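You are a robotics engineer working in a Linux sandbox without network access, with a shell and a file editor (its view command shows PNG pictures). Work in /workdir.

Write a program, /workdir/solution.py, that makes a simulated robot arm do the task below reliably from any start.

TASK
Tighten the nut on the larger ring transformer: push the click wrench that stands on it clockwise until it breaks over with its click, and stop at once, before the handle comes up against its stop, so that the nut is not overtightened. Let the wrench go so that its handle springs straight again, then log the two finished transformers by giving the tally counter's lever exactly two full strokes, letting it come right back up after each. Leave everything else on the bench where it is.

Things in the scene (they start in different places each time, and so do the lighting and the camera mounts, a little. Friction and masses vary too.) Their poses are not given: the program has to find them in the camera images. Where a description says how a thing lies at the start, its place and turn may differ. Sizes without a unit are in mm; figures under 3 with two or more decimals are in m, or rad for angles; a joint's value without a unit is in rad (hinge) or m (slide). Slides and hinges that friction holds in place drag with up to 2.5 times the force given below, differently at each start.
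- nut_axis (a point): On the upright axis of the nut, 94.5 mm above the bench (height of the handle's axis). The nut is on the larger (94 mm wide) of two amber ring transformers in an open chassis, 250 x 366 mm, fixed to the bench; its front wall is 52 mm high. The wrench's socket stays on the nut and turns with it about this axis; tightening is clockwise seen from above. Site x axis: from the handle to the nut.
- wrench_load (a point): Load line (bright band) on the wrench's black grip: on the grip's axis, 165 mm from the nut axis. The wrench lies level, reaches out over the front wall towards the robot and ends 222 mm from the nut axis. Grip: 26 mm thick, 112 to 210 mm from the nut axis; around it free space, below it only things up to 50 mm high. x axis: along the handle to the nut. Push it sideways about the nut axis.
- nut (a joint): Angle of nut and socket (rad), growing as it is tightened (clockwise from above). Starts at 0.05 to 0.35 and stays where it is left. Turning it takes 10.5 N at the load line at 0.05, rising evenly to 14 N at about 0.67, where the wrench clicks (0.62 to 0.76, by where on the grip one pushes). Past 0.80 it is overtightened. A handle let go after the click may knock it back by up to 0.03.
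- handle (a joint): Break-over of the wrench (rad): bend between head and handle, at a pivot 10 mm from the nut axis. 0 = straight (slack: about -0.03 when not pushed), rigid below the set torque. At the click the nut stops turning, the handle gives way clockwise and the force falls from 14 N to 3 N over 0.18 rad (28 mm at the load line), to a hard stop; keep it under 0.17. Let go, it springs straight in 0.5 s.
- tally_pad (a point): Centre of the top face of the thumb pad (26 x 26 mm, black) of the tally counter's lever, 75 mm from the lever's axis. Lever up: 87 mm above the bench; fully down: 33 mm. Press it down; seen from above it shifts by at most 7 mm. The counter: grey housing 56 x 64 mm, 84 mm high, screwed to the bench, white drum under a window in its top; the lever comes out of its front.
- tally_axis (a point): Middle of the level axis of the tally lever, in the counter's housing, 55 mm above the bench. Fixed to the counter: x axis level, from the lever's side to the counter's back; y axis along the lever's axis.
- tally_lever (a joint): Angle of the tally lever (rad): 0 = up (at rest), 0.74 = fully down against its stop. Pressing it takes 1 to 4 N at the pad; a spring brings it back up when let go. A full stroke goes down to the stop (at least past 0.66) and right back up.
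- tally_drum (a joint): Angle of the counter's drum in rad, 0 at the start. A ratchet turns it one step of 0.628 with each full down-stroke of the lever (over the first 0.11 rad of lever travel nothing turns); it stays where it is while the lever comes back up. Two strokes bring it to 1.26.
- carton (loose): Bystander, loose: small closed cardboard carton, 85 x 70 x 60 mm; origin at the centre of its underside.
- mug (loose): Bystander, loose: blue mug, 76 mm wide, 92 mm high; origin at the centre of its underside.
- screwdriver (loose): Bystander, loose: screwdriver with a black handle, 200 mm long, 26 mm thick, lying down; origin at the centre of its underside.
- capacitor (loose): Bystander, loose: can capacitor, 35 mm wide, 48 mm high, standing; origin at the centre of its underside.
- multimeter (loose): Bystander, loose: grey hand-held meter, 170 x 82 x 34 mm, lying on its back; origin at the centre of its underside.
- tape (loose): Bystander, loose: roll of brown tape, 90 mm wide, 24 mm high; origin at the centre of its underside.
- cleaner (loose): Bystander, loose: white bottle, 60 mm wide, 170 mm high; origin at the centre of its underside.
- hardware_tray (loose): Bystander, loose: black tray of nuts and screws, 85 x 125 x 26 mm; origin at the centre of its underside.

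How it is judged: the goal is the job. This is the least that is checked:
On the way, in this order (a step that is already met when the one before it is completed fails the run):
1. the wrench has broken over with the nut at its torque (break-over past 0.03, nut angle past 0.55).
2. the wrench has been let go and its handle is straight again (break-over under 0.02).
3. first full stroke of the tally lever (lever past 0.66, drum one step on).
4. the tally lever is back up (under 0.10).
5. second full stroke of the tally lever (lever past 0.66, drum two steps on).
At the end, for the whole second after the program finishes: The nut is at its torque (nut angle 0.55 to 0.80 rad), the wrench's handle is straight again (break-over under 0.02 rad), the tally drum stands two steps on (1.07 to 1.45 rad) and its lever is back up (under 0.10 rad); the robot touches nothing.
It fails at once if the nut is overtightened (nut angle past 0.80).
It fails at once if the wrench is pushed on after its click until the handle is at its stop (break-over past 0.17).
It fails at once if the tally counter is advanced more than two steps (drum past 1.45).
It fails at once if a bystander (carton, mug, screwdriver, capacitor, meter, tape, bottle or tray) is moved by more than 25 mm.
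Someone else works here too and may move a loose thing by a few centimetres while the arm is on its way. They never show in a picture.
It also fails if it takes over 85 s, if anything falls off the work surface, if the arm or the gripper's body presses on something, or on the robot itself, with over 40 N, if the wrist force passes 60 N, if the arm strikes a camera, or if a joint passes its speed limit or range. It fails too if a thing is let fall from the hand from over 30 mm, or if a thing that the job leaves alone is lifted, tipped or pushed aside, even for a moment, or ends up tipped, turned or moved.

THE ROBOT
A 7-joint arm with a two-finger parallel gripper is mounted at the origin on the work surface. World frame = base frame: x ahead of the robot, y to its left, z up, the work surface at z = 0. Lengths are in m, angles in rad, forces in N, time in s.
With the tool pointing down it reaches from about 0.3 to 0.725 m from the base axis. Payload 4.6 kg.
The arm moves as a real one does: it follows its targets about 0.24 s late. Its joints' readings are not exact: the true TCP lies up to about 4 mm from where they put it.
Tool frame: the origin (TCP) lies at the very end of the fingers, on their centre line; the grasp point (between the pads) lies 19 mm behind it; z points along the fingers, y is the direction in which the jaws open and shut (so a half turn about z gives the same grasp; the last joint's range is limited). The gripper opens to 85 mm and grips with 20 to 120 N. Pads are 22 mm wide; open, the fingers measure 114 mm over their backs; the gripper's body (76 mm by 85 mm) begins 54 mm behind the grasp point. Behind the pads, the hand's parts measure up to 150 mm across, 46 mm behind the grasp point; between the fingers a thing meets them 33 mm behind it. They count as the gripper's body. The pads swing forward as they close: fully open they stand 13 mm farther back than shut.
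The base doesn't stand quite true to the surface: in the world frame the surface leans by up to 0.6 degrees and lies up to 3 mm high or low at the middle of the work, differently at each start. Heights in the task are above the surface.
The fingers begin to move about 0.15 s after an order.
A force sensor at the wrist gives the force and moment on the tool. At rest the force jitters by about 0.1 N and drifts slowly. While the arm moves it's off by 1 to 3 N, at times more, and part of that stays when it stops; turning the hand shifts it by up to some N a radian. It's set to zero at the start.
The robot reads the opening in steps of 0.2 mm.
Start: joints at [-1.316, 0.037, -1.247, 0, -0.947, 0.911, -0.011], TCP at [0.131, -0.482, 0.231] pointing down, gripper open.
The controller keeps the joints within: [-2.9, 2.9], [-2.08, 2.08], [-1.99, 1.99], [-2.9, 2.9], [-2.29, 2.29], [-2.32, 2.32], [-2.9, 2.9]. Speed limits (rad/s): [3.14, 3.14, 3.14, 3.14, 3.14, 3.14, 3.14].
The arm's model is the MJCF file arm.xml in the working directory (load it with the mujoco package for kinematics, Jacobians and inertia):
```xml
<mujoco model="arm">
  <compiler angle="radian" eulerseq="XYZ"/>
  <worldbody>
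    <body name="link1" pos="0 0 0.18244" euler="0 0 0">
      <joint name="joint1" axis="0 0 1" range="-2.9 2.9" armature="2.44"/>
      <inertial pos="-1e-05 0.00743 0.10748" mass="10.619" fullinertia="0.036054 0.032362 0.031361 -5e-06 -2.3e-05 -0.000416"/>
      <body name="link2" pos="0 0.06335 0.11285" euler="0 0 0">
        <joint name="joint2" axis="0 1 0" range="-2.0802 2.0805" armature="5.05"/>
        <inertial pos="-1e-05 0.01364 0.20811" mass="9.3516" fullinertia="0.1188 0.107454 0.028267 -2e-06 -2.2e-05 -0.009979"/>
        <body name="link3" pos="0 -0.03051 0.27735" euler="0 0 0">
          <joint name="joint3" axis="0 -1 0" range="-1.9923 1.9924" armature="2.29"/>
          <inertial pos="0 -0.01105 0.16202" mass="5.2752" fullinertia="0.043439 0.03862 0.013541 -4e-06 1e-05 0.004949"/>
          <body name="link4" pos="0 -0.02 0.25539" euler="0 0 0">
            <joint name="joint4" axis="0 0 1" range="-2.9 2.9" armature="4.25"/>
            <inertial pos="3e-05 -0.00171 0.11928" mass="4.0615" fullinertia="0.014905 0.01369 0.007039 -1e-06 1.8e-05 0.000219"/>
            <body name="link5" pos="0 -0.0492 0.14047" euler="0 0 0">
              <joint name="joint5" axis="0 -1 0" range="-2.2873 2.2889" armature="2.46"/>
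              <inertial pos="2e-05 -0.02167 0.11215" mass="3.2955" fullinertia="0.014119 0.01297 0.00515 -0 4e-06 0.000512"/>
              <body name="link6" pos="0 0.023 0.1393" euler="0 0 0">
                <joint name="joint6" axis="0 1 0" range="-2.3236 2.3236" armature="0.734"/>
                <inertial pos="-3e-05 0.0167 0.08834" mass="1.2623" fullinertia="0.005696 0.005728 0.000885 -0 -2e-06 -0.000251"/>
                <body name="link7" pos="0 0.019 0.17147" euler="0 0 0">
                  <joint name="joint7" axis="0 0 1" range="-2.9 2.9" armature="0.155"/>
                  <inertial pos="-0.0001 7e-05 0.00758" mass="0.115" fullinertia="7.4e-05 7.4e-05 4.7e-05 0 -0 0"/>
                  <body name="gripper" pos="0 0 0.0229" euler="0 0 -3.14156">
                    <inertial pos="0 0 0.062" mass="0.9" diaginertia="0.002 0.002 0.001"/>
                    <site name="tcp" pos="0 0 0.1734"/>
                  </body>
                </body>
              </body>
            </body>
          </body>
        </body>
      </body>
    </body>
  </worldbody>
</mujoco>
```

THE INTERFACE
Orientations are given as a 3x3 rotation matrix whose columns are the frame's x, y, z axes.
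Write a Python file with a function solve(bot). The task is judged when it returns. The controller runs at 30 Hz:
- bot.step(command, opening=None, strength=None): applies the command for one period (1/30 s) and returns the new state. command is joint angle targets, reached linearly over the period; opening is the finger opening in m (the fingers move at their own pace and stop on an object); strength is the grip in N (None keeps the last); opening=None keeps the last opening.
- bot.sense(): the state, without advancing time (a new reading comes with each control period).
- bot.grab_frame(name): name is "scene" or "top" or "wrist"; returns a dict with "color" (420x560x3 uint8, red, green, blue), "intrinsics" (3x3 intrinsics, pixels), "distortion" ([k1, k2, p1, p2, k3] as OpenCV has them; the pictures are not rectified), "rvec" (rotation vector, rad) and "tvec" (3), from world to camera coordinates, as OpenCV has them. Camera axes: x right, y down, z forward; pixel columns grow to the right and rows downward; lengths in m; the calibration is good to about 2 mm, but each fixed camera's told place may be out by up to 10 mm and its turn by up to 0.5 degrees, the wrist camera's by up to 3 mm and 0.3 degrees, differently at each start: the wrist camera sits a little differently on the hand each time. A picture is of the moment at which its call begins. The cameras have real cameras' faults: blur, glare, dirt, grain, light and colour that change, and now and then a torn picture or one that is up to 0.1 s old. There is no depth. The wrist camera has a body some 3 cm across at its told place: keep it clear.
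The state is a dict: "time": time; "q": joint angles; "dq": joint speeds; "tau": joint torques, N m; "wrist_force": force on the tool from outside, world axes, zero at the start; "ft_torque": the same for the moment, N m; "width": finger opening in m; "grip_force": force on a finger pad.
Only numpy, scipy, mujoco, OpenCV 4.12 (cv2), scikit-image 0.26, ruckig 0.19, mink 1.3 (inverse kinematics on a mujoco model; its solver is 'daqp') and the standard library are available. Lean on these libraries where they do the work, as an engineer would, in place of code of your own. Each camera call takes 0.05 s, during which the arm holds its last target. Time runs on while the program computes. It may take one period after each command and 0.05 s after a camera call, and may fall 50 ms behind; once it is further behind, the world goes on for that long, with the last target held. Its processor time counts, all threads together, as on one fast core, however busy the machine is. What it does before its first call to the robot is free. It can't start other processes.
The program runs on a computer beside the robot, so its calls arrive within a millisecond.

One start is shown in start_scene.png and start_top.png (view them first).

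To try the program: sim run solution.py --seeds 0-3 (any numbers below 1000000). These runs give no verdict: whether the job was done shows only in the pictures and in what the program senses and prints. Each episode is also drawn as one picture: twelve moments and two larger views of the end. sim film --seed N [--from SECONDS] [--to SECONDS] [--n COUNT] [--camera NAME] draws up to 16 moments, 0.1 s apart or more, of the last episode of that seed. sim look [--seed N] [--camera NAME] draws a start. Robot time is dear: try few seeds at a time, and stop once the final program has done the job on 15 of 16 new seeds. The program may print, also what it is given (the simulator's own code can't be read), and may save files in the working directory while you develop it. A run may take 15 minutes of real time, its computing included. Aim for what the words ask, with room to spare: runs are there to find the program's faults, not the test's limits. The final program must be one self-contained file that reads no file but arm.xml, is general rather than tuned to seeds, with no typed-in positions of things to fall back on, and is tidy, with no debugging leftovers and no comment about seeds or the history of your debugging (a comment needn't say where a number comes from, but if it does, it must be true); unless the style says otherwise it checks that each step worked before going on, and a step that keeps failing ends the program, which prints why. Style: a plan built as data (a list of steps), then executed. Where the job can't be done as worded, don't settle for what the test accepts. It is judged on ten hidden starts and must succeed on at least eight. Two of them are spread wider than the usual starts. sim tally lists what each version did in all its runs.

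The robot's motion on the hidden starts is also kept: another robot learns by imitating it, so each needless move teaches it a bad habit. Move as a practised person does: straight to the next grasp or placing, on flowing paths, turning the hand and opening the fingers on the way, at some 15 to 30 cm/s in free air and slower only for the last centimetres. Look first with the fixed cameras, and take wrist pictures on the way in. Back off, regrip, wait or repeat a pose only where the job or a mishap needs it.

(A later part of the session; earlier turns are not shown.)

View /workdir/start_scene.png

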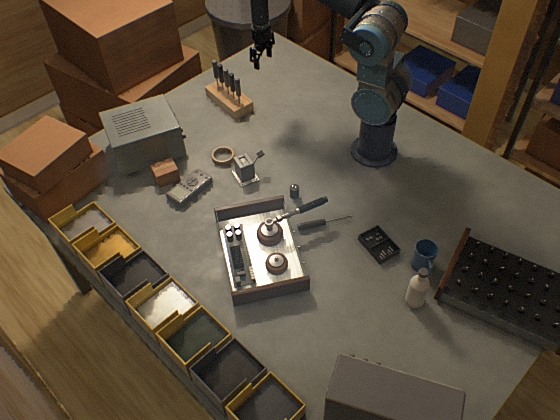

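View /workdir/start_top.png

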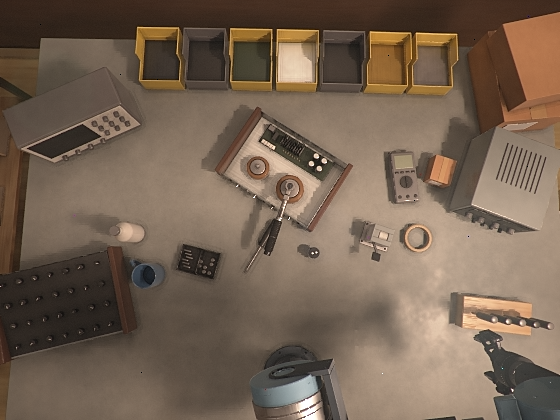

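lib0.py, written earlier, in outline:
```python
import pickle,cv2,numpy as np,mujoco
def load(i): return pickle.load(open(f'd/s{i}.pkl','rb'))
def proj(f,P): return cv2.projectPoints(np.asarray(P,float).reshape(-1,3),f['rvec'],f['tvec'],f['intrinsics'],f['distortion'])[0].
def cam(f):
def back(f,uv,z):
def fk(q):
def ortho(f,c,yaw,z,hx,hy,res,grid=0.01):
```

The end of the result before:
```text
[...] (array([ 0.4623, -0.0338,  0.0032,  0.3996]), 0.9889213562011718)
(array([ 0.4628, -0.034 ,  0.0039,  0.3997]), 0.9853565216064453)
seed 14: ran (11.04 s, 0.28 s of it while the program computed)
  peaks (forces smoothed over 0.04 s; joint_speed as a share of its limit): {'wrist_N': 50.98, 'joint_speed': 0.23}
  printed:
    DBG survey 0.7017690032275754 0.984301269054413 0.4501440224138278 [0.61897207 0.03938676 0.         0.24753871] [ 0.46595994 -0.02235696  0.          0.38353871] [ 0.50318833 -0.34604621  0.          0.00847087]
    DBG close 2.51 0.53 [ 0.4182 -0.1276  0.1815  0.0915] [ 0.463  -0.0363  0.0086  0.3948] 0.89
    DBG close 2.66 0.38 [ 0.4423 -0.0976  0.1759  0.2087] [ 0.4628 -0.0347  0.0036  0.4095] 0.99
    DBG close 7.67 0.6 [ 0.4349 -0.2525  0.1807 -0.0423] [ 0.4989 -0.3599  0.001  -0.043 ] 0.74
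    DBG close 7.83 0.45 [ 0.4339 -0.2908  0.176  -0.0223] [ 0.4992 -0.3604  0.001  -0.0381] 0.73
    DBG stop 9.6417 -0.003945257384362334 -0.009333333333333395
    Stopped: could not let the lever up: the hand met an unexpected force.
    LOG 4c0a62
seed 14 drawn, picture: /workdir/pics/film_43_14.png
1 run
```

```bash
cd /workdir; cat > an.py <<'E'
from lib0 import *; import sys
L=pickle.load(open(f'd/r{sys.argv[1]}.pkl','rb')); t0,t1=map(float,sys.argv[2:4]); print(L['marks'],L['job'])
c=L['job']['chassis']; g=L['job']['grip']; nut=g[:2]+.165*np.array([np.cos(g[3]),np.sin(g[3])])
for q,s in L['steps']:
    if t0<s['time']<t1:
        p,R=fk(s['q']); pc,Rc=fk(q); t=p+R@[0,-.02,0]; v=nut-t[:2]
        print('%.2f ang %.3f'%(s['time'],.4+c[3]-np.arctan2(v[1],v[0])),'z %.4f'%p[2],'lead',(R.T@(pc-p)*1000).round(1),'F',(R.T@s['wrist_force']).round(1),'M',(R.T@s['ft_torque']).round(2),s['width'])
E
python an.py 14 3 11
```

View /workdir/pics/film_43_14.png

```text
[('find the wrench and the counter', 0.0), ('bring the fingers beside the grip', 0.4083), ('push the wrench until it clicks', 3.3417), ('let the wrench go', 5.675), ('bring the fingers over the thumb pad', 6.3417), ('press the lever, first stroke', 8.0083), ('let the lever up', 9.6417)] {'chassis': array([0.619 , 0.0394, 0.    , 0.2475]), 'grip': array([ 0.4628, -0.0347,  0.0036,  0.4095]), 'counter': array([ 0.4992, -0.3604,  0.001 , -0.0381]), 'stop_height': None}
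3.01 ang 0.187 z 0.1410 lead [ 1.1  3.5 26.6] F [ 0.2 -1.1  0.9] M [0.03 0.02 0.  ] 0.0
3.04 ang 0.185 z 0.1370 lead [ 0.5  3.3 26.6] F [-1.3  0.4  0.6] M [-0.03 -0.02  0.  ] 0.0
3.08 ang 0.183 z 0.1332 lead [ 0.1  3.  26.7] F [-0.9  0.   0.9] M [ 0.02  0.01 -0.01] 0.0
3.11 ang 0.181 z 0.1293 lead [-0.2  2.6 26.8] F [-0.1  0.5  0.9] M [-0.01 -0.    0.01] 0.0
3.14 ang 0.178 z 0.1255 lead [-0.3  2.2 27. ] F [ 1.4  0.  -0. ] M [-0.01  0.01  0.  ] 0.0
3.17 ang 0.176 z 0.1216 lead [-0.3  1.8 27.1] F [ 1.3  0.  -0.2] M [ 0.01 -0.    0.  ] 0.0
3.21 ang 0.174 z 0.1177 lead [-0.3  1.4 26.8] F [ 0.3 -0.2 -0.1] M [ 0.01 -0.01 -0.  ] 0.0
3.24 ang 0.172 z 0.1138 lead [-0.3  1.1 26.1] F [-0.4 -0.3  0.5] M [-0.01  0.    0.  ] 0.0
3.27 ang 0.170 z 0.1099 lead [-0.3  0.9 24.5] F [ 0.6  0.5 -0. ] M [-0.01 -0.    0.01] 0.0
3.31 ang 0.169 z 0.1060 lead [-0.3  0.6 22.2] F [ 0.9  0.5 -1.5] M [-0. -0.  0.] 0.0
3.34 ang 0.168 z 0.1023 lead [-0.2  0.5 19.3] F [ 0.3  0.9 -0.4] M [0.   0.01 0.  ] 0.0
3.38 ang 0.168 z 0.0988 lead [-0.2  0.1 16.1] F [ 1.  -0.7  0.4] M [0. 0. 0.] 0.0
3.41 ang 0.167 z 0.0957 lead [-0.3 -0.5 13.1] F [ 0.9 -0.7  0.3] M [-0.01 -0.    0.01] 0.0
3.44 ang 0.167 z 0.0930 lead [-0.4 -1.3 10.4] F [ 0.5 -0.1 -0. ] M [-0.   -0.01 -0.01] 0.0
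3.48 ang 0.167 z 0.0908 lead [-0.5 -2.4  8.1] F [1.1 0.5 0.1] M [ 0.01 -0.    0.01] 0.0
3.51 ang 0.168 z 0.0890 lead [-0.6 -3.6  6.3] F [0.9 0.4 0.4] M [ 0.01 -0.01 -0.  ] 0.0
3.54 ang 0.168 z 0.0876 lead [-0.8 -5.1  4.9] F [-0.1  0.4  0.6] M [-0.02 -0.01 -0.  ] 0.0
3.58 ang 0.170 z 0.0864 lead [-0.9 -6.5  3.7] F [0.3 0.3 0.1] M [-0.02  0.    0.01] 0.0
3.61 ang 0.173 z 0.0854 lead [-1.  -7.7  2.7] F [ 0.1 -0.3  0.1] M [-0.03 -0.    0.  ] 0.0
3.64 ang 0.178 z 0.0846 lead [-1.1 -8.6  1.9] F [-0.2 -0.6  1. ] M [-0.    0.01  0.  ] 0.0
3.67 ang 0.183 z 0.0841 lead [-1.4 -9.4  1.4] F [ 0.1 -0.6  0.2] M [-0.01 -0.01  0.02] 0.0
3.71 ang 0.189 z 0.0838 lead [ -1.8 -10.1   1.1] F [ 0.3 -0.1  0.4] M [-0.01  0.   -0.01] 0.0
3.74 ang 0.196 z 0.0835 lead [ -2.1 -10.6   0.9] F [0.7 0.8 0.3] M [-0.01  0.01  0.  ] 0.0
3.77 ang 0.204 z 0.0834 lead [ -2.1 -10.9   0.7] F [0.6 0.5 0. ] M [ 0.01  0.01 -0.01] 0.0
3.81 ang 0.212 z 0.0832 lead [ -2.2 -11.2   0.6] F [1.4 3.5 0.3] M [-0.62  0.04 -0.01] -0.0
3.84 ang 0.220 z 0.0832 lead [ -2.3 -11.6   0.5] F [-0.4  6.2 -0.2] M [-1.19 -0.17 -0.03] -0.0
3.88 ang 0.227 z 0.0832 lead [ -2.4 -12.2   0.5] F [-0.5  9.  -0.5] M [-1.74 -0.23 -0.04] -0.0
3.91 ang 0.233 z 0.0832 lead [ -2.5 -12.8   0.5] F [-0.9 12.  -0.4] M [-2.25 -0.24 -0.06] -0.0
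3.94 ang 0.240 z 0.0832 lead [ -2.6 -13.3   0.5] F [-0.2 11.5 -0.4] M [-2.2  -0.19 -0.04] -0.0
3.98 ang 0.248 z 0.0832 lead [ -2.6 -13.6   0.5] F [-0.2 11.4 -1.7] M [-2.2  -0.11 -0.06] -0.0
4.01 ang 0.258 z 0.0832 lead [ -2.7 -13.7   0.5] F [ 0.3 12.3 -0.8] M [-2.2  -0.11 -0.05] -0.0
4.04 ang 0.268 z 0.0832 lead [ -2.7 -13.7   0.5] F [ 1.  12.9 -0.9] M [-2.2  -0.07 -0.03] -0.0
4.08 ang 0.277 z 0.0832 lead [ -2.7 -13.8   0.4] F [ 0.8 12.1  0.3] M [-2.22 -0.07 -0.03] -0.0
4.11 ang 0.287 z 0.0832 lead [ -2.8 -13.8   0.4] F [-0.7 11.6 -0.3] M [-2.23 -0.06 -0.03] -0.0
4.14 ang 0.297 z 0.0831 lead [ -2.8 -13.8   0.4] F [-1.  12.2 -0.4] M [-2.24 -0.04 -0.05] -0.0
4.17 ang 0.308 z 0.0831 lead [ -2.8 -13.8   0.4] F [-1.1 12.5  0. ] M [-2.25 -0.03 -0.03] -0.0
4.21 ang 0.318 z 0.0831 lead [ -2.8 -13.8   0.4] F [-0.3 12.2 -0.2] M [-2.25 -0.01 -0.03] -0.0
4.24 ang 0.328 z 0.0831 lead [ -2.8 -13.8   0.4] F [-0.5 12.  -1.3] M [-2.25 -0.01 -0.05] -0.0
4.28 ang 0.338 z 0.0831 lead [ -2.9 -13.8   0.4] F [-0.7 11.8 -1.1] M [-2.28  0.02 -0.02] -0.0
4.31 ang 0.348 z 0.0831 lead [ -2.9 -13.8   0.4] F [ 0.7 12.8 -0.2] M [-2.28  0.04 -0.03] -0.0
4.34 ang 0.358 z 0.0831 lead [ -2.9 -13.8   0.4] F [ 0.9 11.7  0.5] M [-2.29  0.05 -0.03] -0.0
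4.38 ang 0.368 z 0.0831 lead [ -2.9 -13.8   0.4] F [ 0.7 11.2  0.3] M [-2.31  0.07 -0.03] -0.0
4.41 ang 0.378 z 0.0831 lead [ -2.9 -13.8   0.4] F [ 0.6 11.6  0.7] M [-2.31  0.09 -0.02] -0.0
4.44 ang 0.389 z 0.0831 lead [ -2.9 -13.7   0.3] F [ 1.2 11.7  0.1] M [-2.31  0.1  -0.02] -0.0
4.47 ang 0.399 z 0.0831 lead [ -3.  -13.7   0.3] F [ 1.3 12.1 -0.8] M [-2.32  0.12 -0.01] -0.0
4.51 ang 0.409 z 0.0831 lead [ -3.  -13.7   0.3] F [ 0.9 12.8 -1.3] M [-2.32  0.14 -0.01] -0.0
4.54 ang 0.419 z 0.0831 lead [ -3.  -13.7   0.3] F [ 1.1 12.6 -0.5] M [-2.34  0.18 -0.01] -0.0
4.58 ang 0.429 z 0.0830 lead [ -3.  -13.7   0.3] F [ 2.1 12.5 -0.9] M [-2.36  0.18 -0.01] -0.0
4.61 ang 0.440 z 0.0830 lead [ -3.  -13.7   0.3] F [ 0.9 13.1 -0.9] M [-2.36  0.23  0.  ] -0.0
4.64 ang 0.450 z 0.0830 lead [ -3.1 -13.7   0.3] F [ 1.5 12.6  0.2] M [-2.38  0.25 -0.01] -0.0
4.67 ang 0.460 z 0.0830 lead [ -3.1 -13.7   0.3] F [ 1.5 13.2  0.4] M [-2.38  0.26 -0.01] -0.0
4.71 ang 0.470 z 0.0830 lead [ -3.1 -13.6   0.3] F [ 1.8 12.8 -0.4] M [-2.39  0.29  0.  ] -0.0
4.74 ang 0.480 z 0.0830 lead [ -3.1 -13.6   0.3] F [ 1.9 12.8 -1. ] M [-2.39  0.33 -0.01] -0.0
4.78 ang 0.490 z 0.0830 lead [ -3.1 -13.6   0.3] F [ 1.6 12.3 -0.9] M [-2.4   0.35  0.  ] -0.0
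4.81 ang 0.501 z 0.0830 lead [ -3.1 -13.6   0.3] F [ 1.9 12.   0.1] M [-2.43  0.36 -0.02] -0.0
4.84 ang 0.511 z 0.0830 lead [ -3.1 -13.5   0.3] F [ 1.8 12.9 -0. ] M [-2.42  0.39 -0.  ] -0.0
4.88 ang 0.521 z 0.0830 lead [ -3.1 -13.2   0.3] F [ 1.7 12.4  0.1] M [-2.43  0.42  0.01] -0.0
4.91 ang 0.531 z 0.0830 lead [ -3.1 -12.8   0.3] F [ 1.9 12.6 -0.2] M [-2.43  0.45  0.  ] -0.0
4.94 ang 0.541 z 0.0830 lead [ -3.  -12.3   0.3] F [ 2.5 13.   0.2] M [-2.44  0.48 -0.01] -0.0
4.97 ang 0.550 z 0.0830 lead [ -3.  -11.7   0.3] F [ 2.4 13.4  0.4] M [-2.44  0.51  0.  ] -0.0
5.01 ang 0.560 z 0.0830 lead [ -2.9 -11.1   0.3] F [ 2.3 13.8 -0.1] M [-2.45  0.54 -0.01] -0.0
5.04 ang 0.569 z 0.0830 lead [ -2.9 -10.7   0.3] F [ 3.3 13.2  0.6] M [-2.46  0.57  0.01] -0.0
5.08 ang 0.577 z 0.0830 lead [ -2.8 -10.3   0.3] F [ 4.1 13.8  0.9] M [-2.46  0.6   0.01] -0.0
5.11 ang 0.585 z 0.0830 lead [ -2.8 -10.    0.3] F [ 5.  13.6 -0.4] M [-2.48  0.63  0.01] -0.0
5.14 ang 0.592 z 0.0830 lead [-2.8 -9.7  0.3] F [ 4.3 13.4 -0.1] M [-2.48  0.65  0.01] -0.0
5.17 ang 0.600 z 0.0830 lead [-2.8 -9.5  0.3] F [ 4.1 13.5 -0.3] M [-2.48  0.69  0.04] -0.0
5.21 ang 0.607 z 0.0830 lead [-2.7 -9.4  0.3] F [ 3.7 13.4 -0.7] M [-2.5   0.71  0.03] -0.0
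5.24 ang 0.613 z 0.0830 lead [-2.7 -9.3  0.3] F [ 4.4 14.  -0.2] M [-2.5   0.73  0.01] -0.0
5.28 ang 0.620 z 0.0830 lead [-2.7 -9.2  0.3] F [ 4.  13.9  0.4] M [-2.5   0.75  0.03] -0.0
5.31 ang 0.626 z 0.0830 lead [-2.7 -9.1  0.3] F [ 4.1 13.7  0.3] M [-2.49  0.77  0.02] -0.0
5.34 ang 0.633 z 0.0830 lead [-2.7 -9.1  0.3] F [ 4.4 13.8  0.6] M [-2.5   0.8   0.02] -0.0
5.38 ang 0.639 z 0.0830 lead [-2.7 -9.   0.3] F [ 4.7 14.   0.3] M [-2.51  0.83  0.03] -0.0
5.41 ang 0.645 z 0.0830 lead [-2.7 -9.   0.3] F [ 4.3 13.8  0.1] M [-2.51  0.84  0.04] -0.0
5.44 ang 0.652 z 0.0830 lead [-2.7 -9.   0.3] F [ 3.7 14.7  0.2] M [-2.48  0.84  0.03] -0.0
5.47 ang 0.658 z 0.0830 lead [-2.7 -8.9  0.3] F [ 4.1 13.6  0.2] M [-2.41  0.84  0.02] -0.0
5.51 ang 0.664 z 0.0830 lead [-2.7 -8.9  0.3] F [ 4.2 12.1  0.1] M [-2.35  0.85  0.03] -0.0
5.54 ang 0.670 z 0.0829 lead [-2.7 -8.9  0.2] F [ 5.1 12.6  0.1] M [-2.27  0.86  0.04] -0.0
5.58 ang 0.677 z 0.0829 lead [-2.7 -8.8  0.2] F [ 5.7 11.6  0.3] M [-2.19  0.85  0.04] -0.0
5.61 ang 0.683 z 0.0829 lead [-2.7 -8.8  0.2] F [ 5.4 12.3  0.5] M [-2.15  0.87  0.03] -0.0
5.64 ang 0.689 z 0.0829 lead [-2.7 -8.8  0.2] F [ 5.1 11.1  0.5] M [-2.07  0.87  0.04] -0.0
5.67 ang 0.695 z 0.0829 lead [-2.7 -8.7  0.2] F [ 4.8 11.   0.2] M [-1.99  0.88  0.05] -0.0
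5.71 ang 0.702 z 0.0829 lead [-2.6 -7.7  0.2] F [ 4.7 10.3  0.1] M [-1.92  0.87  0.05] -0.0
5.74 ang 0.708 z 0.0829 lead [-2.4 -6.4  0.2] F [4.6 9.5 0.2] M [-1.83  0.85  0.04] -0.0
5.78 ang 0.714 z 0.0829 lead [-2.3 -4.6  0.2] F [ 4.6  9.3 -0.3] M [-1.75  0.86  0.03] -0.0
5.81 ang 0.719 z 0.0829 lead [-2.2 -2.4  0.2] F [ 4.6  8.9 -0. ] M [-1.66  0.88  0.04] -0.0
5.84 ang 0.722 z 0.0829 lead [-2.1  0.5  0.3] F [4.8 8.8 0.2] M [-1.58  0.91  0.05] -0.0
5.88 ang 0.724 z 0.0829 lead [-2.   3.7  0.3] F [4.7 7.7 0.3] M [-1.52  0.89  0.05] -0.0
5.91 ang 0.725 z 0.0829 lead [-2.   6.9  0.3] F [5.4 8.3 0.6] M [-1.55  0.99  0.05] -0.0
5.94 ang 0.723 z 0.0830 lead [-2.  10.1  0.3] F [5.3 7.4 0.3] M [-1.42  1.09  0.05] -0.0
5.97 ang 0.719 z 0.0830 lead [-2.  12.7  0.3] F [6.3 7.4 0.7] M [-1.42  1.2   0.07] -0.0
6.01 ang 0.712 z 0.0830 lead [-2.1 14.8  0.3] F [6.8 7.7 0.3] M [-1.43  1.37  0.08] -0.0
6.04 ang 0.702 z 0.0831 lead [-2.2 16.6  0.1] F [8.8 8.2 0.8] M [-1.51  1.61  0.07] -0.0
6.08 ang 0.690 z 0.0831 lead [-2.4 17.9 -0.6] F [10.6  8.   0.9] M [-1.55  1.86  0.09] -0.0
6.11 ang 0.676 z 0.0832 lead [-2.6 18.9 -1.9] F [10.4  7.5  1.9] M [-1.61  1.96  0.09] -0.0
6.14 ang 0.660 z 0.0834 lead [-2.8 19.5 -4.1] F [11.1  9.1  2.5] M [-1.74  2.1   0.1 ] -0.0
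6.17 ang 0.644 z 0.0836 lead [-2.9 19.3 -7.1] F [12.8  8.7  2.8] M [-1.86  2.25  0.13] -0.0
6.21 ang 0.627 z 0.0841 lead [ -2.9  18.4 -10.8] F [7.8 5.9 2.5] M [-1.27  1.3   0.06] -0.0
6.24 ang 0.611 z 0.0847 lead [ -2.5  16.6 -15.1] F [2.2 0.3 1.2] M [-0.23  0.23  0.  ] -0.0
6.28 ang 0.596 z 0.0856 lead [ -1.5  14.4 -20. ] F [-0.5 -0.8  1.1] M [-0.02 -0.01  0.  ] -0.0
6.31 ang 0.583 z 0.0869 lead [ -0.5  12.1 -25. ] F [-1.3 -0.2  1.4] M [-0.01 -0.03 -0.01] -0.0
6.34 ang 0.571 z 0.0890 lead [  0.    9.9 -29.5] F [-1.8  0.2  1.7] M [-0.02 -0.02  0.01] 0.0
6.38 ang 0.561 z 0.0920 lead [  0.2   8.  -33.2] F [-0.6  0.2  1. ] M [-0.02 -0.01  0.  ] 0.0
6.41 ang 0.551 z 0.0958 lead [  0.2   6.6 -36. ] F [ 0.3 -0.1  0.7] M [-0.03 -0.02  0.01] 0.0
6.44 ang 0.544 z 0.1002 lead [  0.1   6.  -38.3] F [ 0.5 -0.1 -0.5] M [-0.02 -0.    0.01] 0.0
6.47 ang 0.537 z 0.1052 lead [  0.2   6.3 -40. ] F [ 0.2 -0.8  0. ] M [-0.02 -0.01 -0.  ] 0.0
6.51 ang 0.531 z 0.1105 lead [  0.4   7.7 -41.2] F [ 0.4 -0.3  0.5] M [-0.02 -0.01  0.01] 0.0
6.54 ang 0.526 z 0.1162 lead [  0.7  10.  -41.8] F [ 0.6 -0.5  0.4] M [-0.01  0.01 -0.  ] 0.0
6.58 ang 0.521 z 0.1220 lead [  1.2  13.1 -41.6] F [ 0.7 -0.5 -0.5] M [0.01 0.01 0.  ] 0.0
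6.61 ang 0.514 z 0.1280 lead [  1.7  16.8 -40.5] F [ 0.7 -0.2 -0.7] M [ 0.02 -0.01 -0.01] 0.0
6.64 ang 0.505 z 0.1341 lead [  2.2  21.1 -38.4] F [ 0.8 -0.8  0.7] M [0.03 0.01 0.  ] 0.0
6.67 ang 0.493 z 0.1400 lead [  2.9  25.8 -35.5] F [ 0.3 -2.2 -0.7] M [0.02 0.01 0.01] 0.0
6.71 ang 0.478 z 0.1458 lead [  3.5  30.8 -31.9] F [-0.4 -2.6 -0.3] M [ 0.04 -0.01  0.01] 0.0
6.74 ang 0.460 z 0.1513 lead [  4.2  36.  -27.8] F [ 0.1 -1.7 -0.6] M [ 0.04 -0.01  0.02] 0.0
6.78 ang 0.438 z 0.1563 lead [  4.7  41.  -23.4] F [-0.2 -1.1  0.7] M [ 0.04 -0.01 -0.01] 0.0
6.81 ang 0.412 z 0.1609 lead [  5.2  45.6 -19.1] F [ 0.1 -1.1  1.9] M [ 0.04  0.   -0.  ] 0.0
6.84 ang 0.383 z 0.1649 lead [  5.5  49.5 -15.1] F [-0.5 -1.5  1.9] M [ 0.02 -0.01  0.02] 0.0
6.88 ang 0.351 z 0.1684 lead [  5.7  52.8 -11.6] F [-0.2 -0.4  1.1] M [ 0.03 -0.01 -0.  ] 0.0
6.91 ang 0.316 z 0.1712 lead [ 5.7 55.5 -8.8] F [-0.5 -0.9  0.7] M [ 0.03 -0.01 -0.  ] 0.0
6.94 ang 0.279 z 0.1734 lead [ 5.7 57.6 -6.6] F [-0.9 -0.5  0.8] M [ 0.03 -0.   -0.01] 0.0
6.97 ang 0.242 z 0.1751 lead [ 5.9 59.3 -4.9] F [-0.9 -1.7  0.6] M [0.03 0.   0.01] 0.0
7.01 ang 0.205 z 0.1764 lead [ 6.1 60.6 -3.6] F [-0.9 -0.9  0.5] M [ 0.   -0.01  0.01] 0.0
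7.04 ang 0.167 z 0.1774 lead [ 6.1 61.7 -2.6] F [-0.3 -1.3  0.2] M [-0.   -0.02  0.  ] 0.0
7.08 ang 0.130 z 0.1782 lead [ 5.8 62.5 -1.8] F [-0.2 -0.4  1.1] M [ 0.01 -0.01 -0.01] 0.0
7.11 ang 0.094 z 0.1788 lead [ 5.5 63.2 -1.2] F [-0.3 -0.3 -0.1] M [-0.   -0.01  0.  ] 0.0
7.14 ang 0.058 z 0.1793 lead [ 5.2 63.7 -0.7] F [ 1.5 -1.3 -0.1] M [ 0.01  0.   -0.  ] 0.0
7.17 ang 0.024 z 0.1797 lead [ 4.8 64.1 -0.3] F [1.5 1.5 0.2] M [-0.   -0.01 -0.  ] 0.0
7.21 ang -0.008 z 0.1800 lead [ 4.5 64.4 -0. ] F [ 0.6 -0.8  0. ] M [0.02 0.   0.  ] 0.0
7.24 ang -0.040 z 0.1802 lead [ 4.2 64.7  0.2] F [ 0.  -0.5  0.3] M [ 0.01 -0.    0.01] 0.0
7.28 ang -0.069 z 0.1804 lead [ 3.9 64.9  0.4] F [-0.4  1.8 -0.2] M [-0.   -0.01  0.01] 0.0
7.31 ang -0.097 z 0.1805 lead [ 3.5 65.1  0.5] F [-1.  -0.1 -1.1] M [-0.   -0.01 -0.01] 0.0
7.34 ang -0.124 z 0.1806 lead [ 3.2 65.2  0.6] F [-1.1 -1.5 -1.7] M [-0.    0.01  0.  ] 0.0
7.38 ang -0.150 z 0.1807 lead [ 2.9 65.3  0.7] F [ 0.3 -0.7 -0.7] M [ 0.   -0.    0.01] 0.0
7.41 ang -0.174 z 0.1808 lead [ 2.5 65.4  0.8] F [ 1.3  0.9 -0.2] M [ 0.  0. -0.] 0.0
7.44 ang -0.197 z 0.1809 lead [ 2.2 65.5  0.9] F [-0.4 -0.1  0.1] M [0.   0.01 0.01] 0.0
7.47 ang -0.219 z 0.1809 lead [ 1.8 65.5  0.9] F [-1.1 -0.3 -1. ] M [ 0.   -0.01 -0.01] 0.0
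7.51 ang -0.239 z 0.1810 lead [ 1.5 65.6  1.1] F [-0.5  0.5 -0.5] M [-0.01 -0.    0.01] 0.0
7.54 ang -0.259 z 0.1810 lead [ 1.2 65.6  1.5] F [ 0.1 -0.1 -1. ] M [-0.01  0.01 -0.01] 0.0
7.58 ang -0.277 z 0.1810 lead [ 0.8 65.6  2.5] F [ 0.1 -1.1  0.3] M [ 0.  0. -0.] 0.0
7.61 ang -0.295 z 0.1810 lead [ 0.5 65.3  4.2] F [-1.6 -1.6  0.2] M [-0.01  0.   -0.01] 0.0
7.64 ang -0.312 z 0.1810 lead [ 0.1 64.6  6.7] F [-1.4 -3.  -1.1] M [-0.01  0.01 -0.  ] 0.0
7.67 ang -0.328 z 0.1807 lead [-0.3 63.1  9.8] F [-1.1 -1.1  0.1] M [-0.01  0.01  0.02] 0.0
7.76 ang -0.364 z 0.1788 lead [-1.2 56.1 17.6] F [-0.7  0.3 -0. ] M [-0.05  0.    0.01] 0.0
7.79 ang -0.375 z 0.1776 lead [-1.4 52.8 20.4] F [-1.4  0.2 -1.3] M [-0.01 -0.01 -0.01] 0.0
7.83 ang -0.386 z 0.1760 lead [-1.4 48.9 22.8] F [ 0.8 -1.3 -0.4] M [-0.01  0.    0.02] 0.0
7.91 ang -0.409 z 0.1695 lead [-1.8 36.7 26.3] F [-1.1  0.5 -0.6] M [-0.06 -0.01  0.  ] 0.0
7.94 ang -0.417 z 0.1665 lead [-2.1 32.5 27.3] F [0.8 0.1 0. ] M [-0.04 -0.    0.  ] 0.0
7.97 ang -0.422 z 0.1634 lead [-2.1 29.  28.2] F [ 0.8 -0.6 -0.8] M [-0.02 -0.01  0.  ] 0.0
8.01 ang -0.427 z 0.1599 lead [-2.4 26.  28.7] F [ 0.4 -2.  -2.1] M [-0.03  0.01  0.01] 0.0
8.04 ang -0.432 z 0.1561 lead [-2.8 23.3 28.8] F [ 0.9 -0.7 -0.6] M [-0.05  0.01  0.01] 0.0
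8.07 ang -0.437 z 0.1522 lead [-3.3 20.8 28.8] F [ 0.2 -0.6 -0.6] M [-0.04  0.01 -0.  ] 0.0
8.11 ang -0.441 z 0.1484 lead [-3.7 18.3 28.8] F [ 0.5  0.  -0.4] M [-0.04  0.01  0.01] 0.0
8.14 ang -0.445 z 0.1445 lead [-3.7 15.7 28.6] F [ 1.8 -0.9 -0.3] M [-0.01  0.01  0.01] 0.0
8.18 ang -0.447 z 0.1404 lead [-3.3 13.1 28.2] F [ 0.4 -1.4  0.4] M [-0.04  0.01  0.02] 0.0
8.21 ang -0.449 z 0.1363 lead [-2.8 10.6 27.6] F [ 0.3 -1.1  0.2] M [-0.02 -0.01 -0.01] 0.0
8.24 ang -0.451 z 0.1322 lead [-2.3  8.5 27. ] F [ 0.4 -0.8 -0. ] M [-0.04  0.   -0.  ] 0.0
8.28 ang -0.452 z 0.1281 lead [-1.8  6.7 26.3] F [ 0.7 -0.1 -1. ] M [-0.02  0.    0.01] 0.0
8.31 ang -0.453 z 0.1242 lead [-1.5  5.2 25.6] F [ 0.2  0.9 -0.5] M [-0.01 -0.01  0.01] 0.0
8.34 ang -0.453 z 0.1203 lead [-1.2  4.  25.1] F [ 0.8 -0.3 -0.2] M [-0.01 -0.   -0.  ] 0.0
8.38 ang -0.454 z 0.1165 lead [-0.9  3.1 24.7] F [ 0.2  0.2 -0.3] M [-0.02  0.01  0.  ] 0.0
8.41 ang -0.454 z 0.1128 lead [-0.7  2.4 24.3] F [-0.7  0.8 -0.2] M [-0. -0. -0.] 0.0
8.44 ang -0.455 z 0.1092 lead [-0.6  1.8 24. ] F [-0.2  0.3 -0.4] M [ 0.01 -0.01  0.01] 0.0
8.47 ang -0.455 z 0.1057 lead [-0.5  1.4 23.8] F [-0.4 -0.1 -0.4] M [ 0.   -0.01  0.01] 0.0
8.51 ang -0.455 z 0.1022 lead [-0.4  1.1 23.7] F [0.5 0.2 0.1] M [-0.    0.01  0.01] 0.0
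8.54 ang -0.455 z 0.0987 lead [-0.4  0.8 23.5] F [-0.2  0.9  0.2] M [-0.   -0.01  0.01] 0.0
8.57 ang -0.455 z 0.0953 lead [-0.3  0.6 23.4] F [0.2 0.5 1.1] M [-0.01 -0.01  0.01] 0.0
8.61 ang -0.456 z 0.0918 lead [-0.3  0.5 23.3] F [-0.5  0.2  0.6] M [0.01 0.   0.  ] 0.0
8.64 ang -0.456 z 0.0884 lead [-0.3  0.4 23.3] F [-0.7  0.3 -0.6] M [-0.   -0.11 -0.01] 0.0
8.68 ang -0.456 z 0.0851 lead [-0.3  0.3 23.2] F [ 0.2  0.5 -0.8] M [-0.01 -0.13 -0.  ] 0.0
8.71 ang -0.456 z 0.0817 lead [-0.2  0.2 23.2] F [ 0.4  0.4 -1.9] M [ 0.01 -0.14  0.01] 0.0
8.74 ang -0.456 z 0.0784 lead [-0.2  0.2 23.1] F [-0.6 -0.1 -3.2] M [ 0.03 -0.38  0.02] -0.0
8.78 ang -0.455 z 0.0750 lead [-0.1  0.1 22.8] F [-2.5  0.6 -4.2] M [-0.01 -0.55 -0.  ] -0.0
8.81 ang -0.455 z 0.0717 lead [-0.   0.1 22.8] F [-2.3  0.4 -4.6] M [ 0.02 -0.61 -0.  ] -0.0
8.84 ang -0.455 z 0.0683 lead [ 0.   0.1 22. ] F [-2.7  0.8 -4.2] M [-0.   -0.65  0.01] -0.0
8.88 ang -0.455 z 0.0650 lead [ 0.1  0.1 20.4] F [-3.1  0.3 -3.9] M [ 0.01 -0.69 -0.  ] -0.0
8.91 ang -0.455 z 0.0618 lead [ 0.1  0.1 18.2] F [-3.5  0.7 -3.7] M [-0.02 -0.77  0.01] -0.0
8.94 ang -0.455 z 0.0586 lead [ 0.1  0.1 15.9] F [-5.   0.4 -3.9] M [-0.05 -0.85  0.03] -0.0
8.97 ang -0.455 z 0.0557 lead [ 0.2  0.1 13.7] F [-4.3  0.3 -4.5] M [-0.1  -0.96  0.01] -0.0
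9.01 ang -0.455 z 0.0531 lead [ 0.3  0.1 11.8] F [-4.4  0.6 -4. ] M [-0.1  -0.86  0.01] -0.0
9.04 ang -0.455 z 0.0509 lead [ 0.2  0.  10.2] F [-4.4 -0.6 -3.5] M [-0.02 -0.75  0.02] -0.0
9.07 ang -0.455 z 0.0490 lead [0.1 0.  9. ] F [-3.3 -1.7 -3.8] M [ 0.13 -0.53 -0.  ] -0.0
9.11 ang -0.455 z 0.0474 lead [ 0.1 -0.1  8. ] F [-2.1 -1.9 -3.5] M [ 0.31 -0.31 -0.  ] -0.0
9.14 ang -0.456 z 0.0460 lead [-0.1 -0.1  7.3] F [-0.6 -2.3 -3.8] M [ 0.47 -0.11 -0.02] -0.0
9.18 ang -0.456 z 0.0448 lead [-0.2 -0.1  6.8] F [ 0.3 -2.9 -5. ] M [ 0.52  0.03 -0.02] -0.0
9.21 ang -0.456 z 0.0437 lead [-0.3 -0.1  6.3] F [ 0.5 -3.  -4.7] M [ 0.54  0.16 -0.01] -0.0
9.24 ang -0.457 z 0.0427 lead [-0.4 -0.1  6. ] F [ 1.2 -3.1 -4.9] M [ 0.61  0.32 -0.03] -0.0
9.28 ang -0.457 z 0.0418 lead [-0.5 -0.2  5.8] F [ 2.1 -3.6 -5.6] M [ 0.65  0.46 -0.03] -0.0
9.31 ang -0.457 z 0.0410 lead [-0.6 -0.2  5.6] F [ 1.8 -3.5 -5.6] M [ 0.61  0.5  -0.03] -0.0
9.34 ang -0.457 z 0.0402 lead [-0.7 -0.3  5.5] F [ 2.7 -3.2 -5.4] M [ 0.55  0.53 -0.02] -0.0
9.38 ang -0.457 z 0.0395 lead [-0.8 -0.3  5.4] F [ 2.1 -2.2 -5.1] M [ 0.51  0.53 -0.02] -0.0
9.41 ang -0.458 z 0.0387 lead [-0.8 -0.3  5.3] F [ 2.5 -2.3 -5.4] M [ 0.45  0.55 -0.03] -0.0
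9.44 ang -0.458 z 0.0380 lead [-0.9 -0.4  5.3] F [ 2.9 -1.9 -5.4] M [ 0.39  0.56 -0.02] -0.0
9.47 ang -0.458 z 0.0373 lead [-0.9 -0.4  5.3] F [ 2.9 -2.1 -6.1] M [ 0.37  0.57 -0.  ] -0.0
9.51 ang -0.458 z 0.0366 lead [-1.  -0.5  5.2] F [ 2.9 -1.8 -6.1] M [ 0.31  0.58 -0.01] -0.0
9.54 ang -0.458 z 0.0360 lead [-1.  -0.5  5.2] F [ 2.6 -1.6 -5.8] M [ 0.27  0.58 -0.01] -0.0
9.57 ang -0.458 z 0.0353 lead [-1.  -0.5  5.2] F [ 2.4 -1.4 -6.1] M [ 0.23  0.58 -0.02] -0.0
9.61 ang -0.458 z 0.0346 lead [-1.1 -0.5  5.2] F [ 2.2 -1.4 -5.9] M [ 0.2   0.58 -0.01] -0.0
9.64 ang -0.459 z 0.0341 lead [-1.2 -0.6  5.4] F [  2.2  -2.8 -17.9] M [ 0.55  0.54 -0.02] -0.0
9.68 ang -0.459 z 0.0338 lead [-1.3 -0.7  5.1] F [ -0.2  -5.1 -25.8] M [ 0.96  0.1  -0.03] -0.0
9.71 ang -0.459 z 0.0336 lead [-1.3 -0.8  4.6] F [ -1.9  -6.4 -32.1] M [ 1.2  -0.12 -0.04] -0.0
9.74 ang -0.459 z 0.0334 lead [-1.4 -0.8  3.6] F [ -3.7  -7.6 -38. ] M [ 1.47 -0.4  -0.07] -0.0
```

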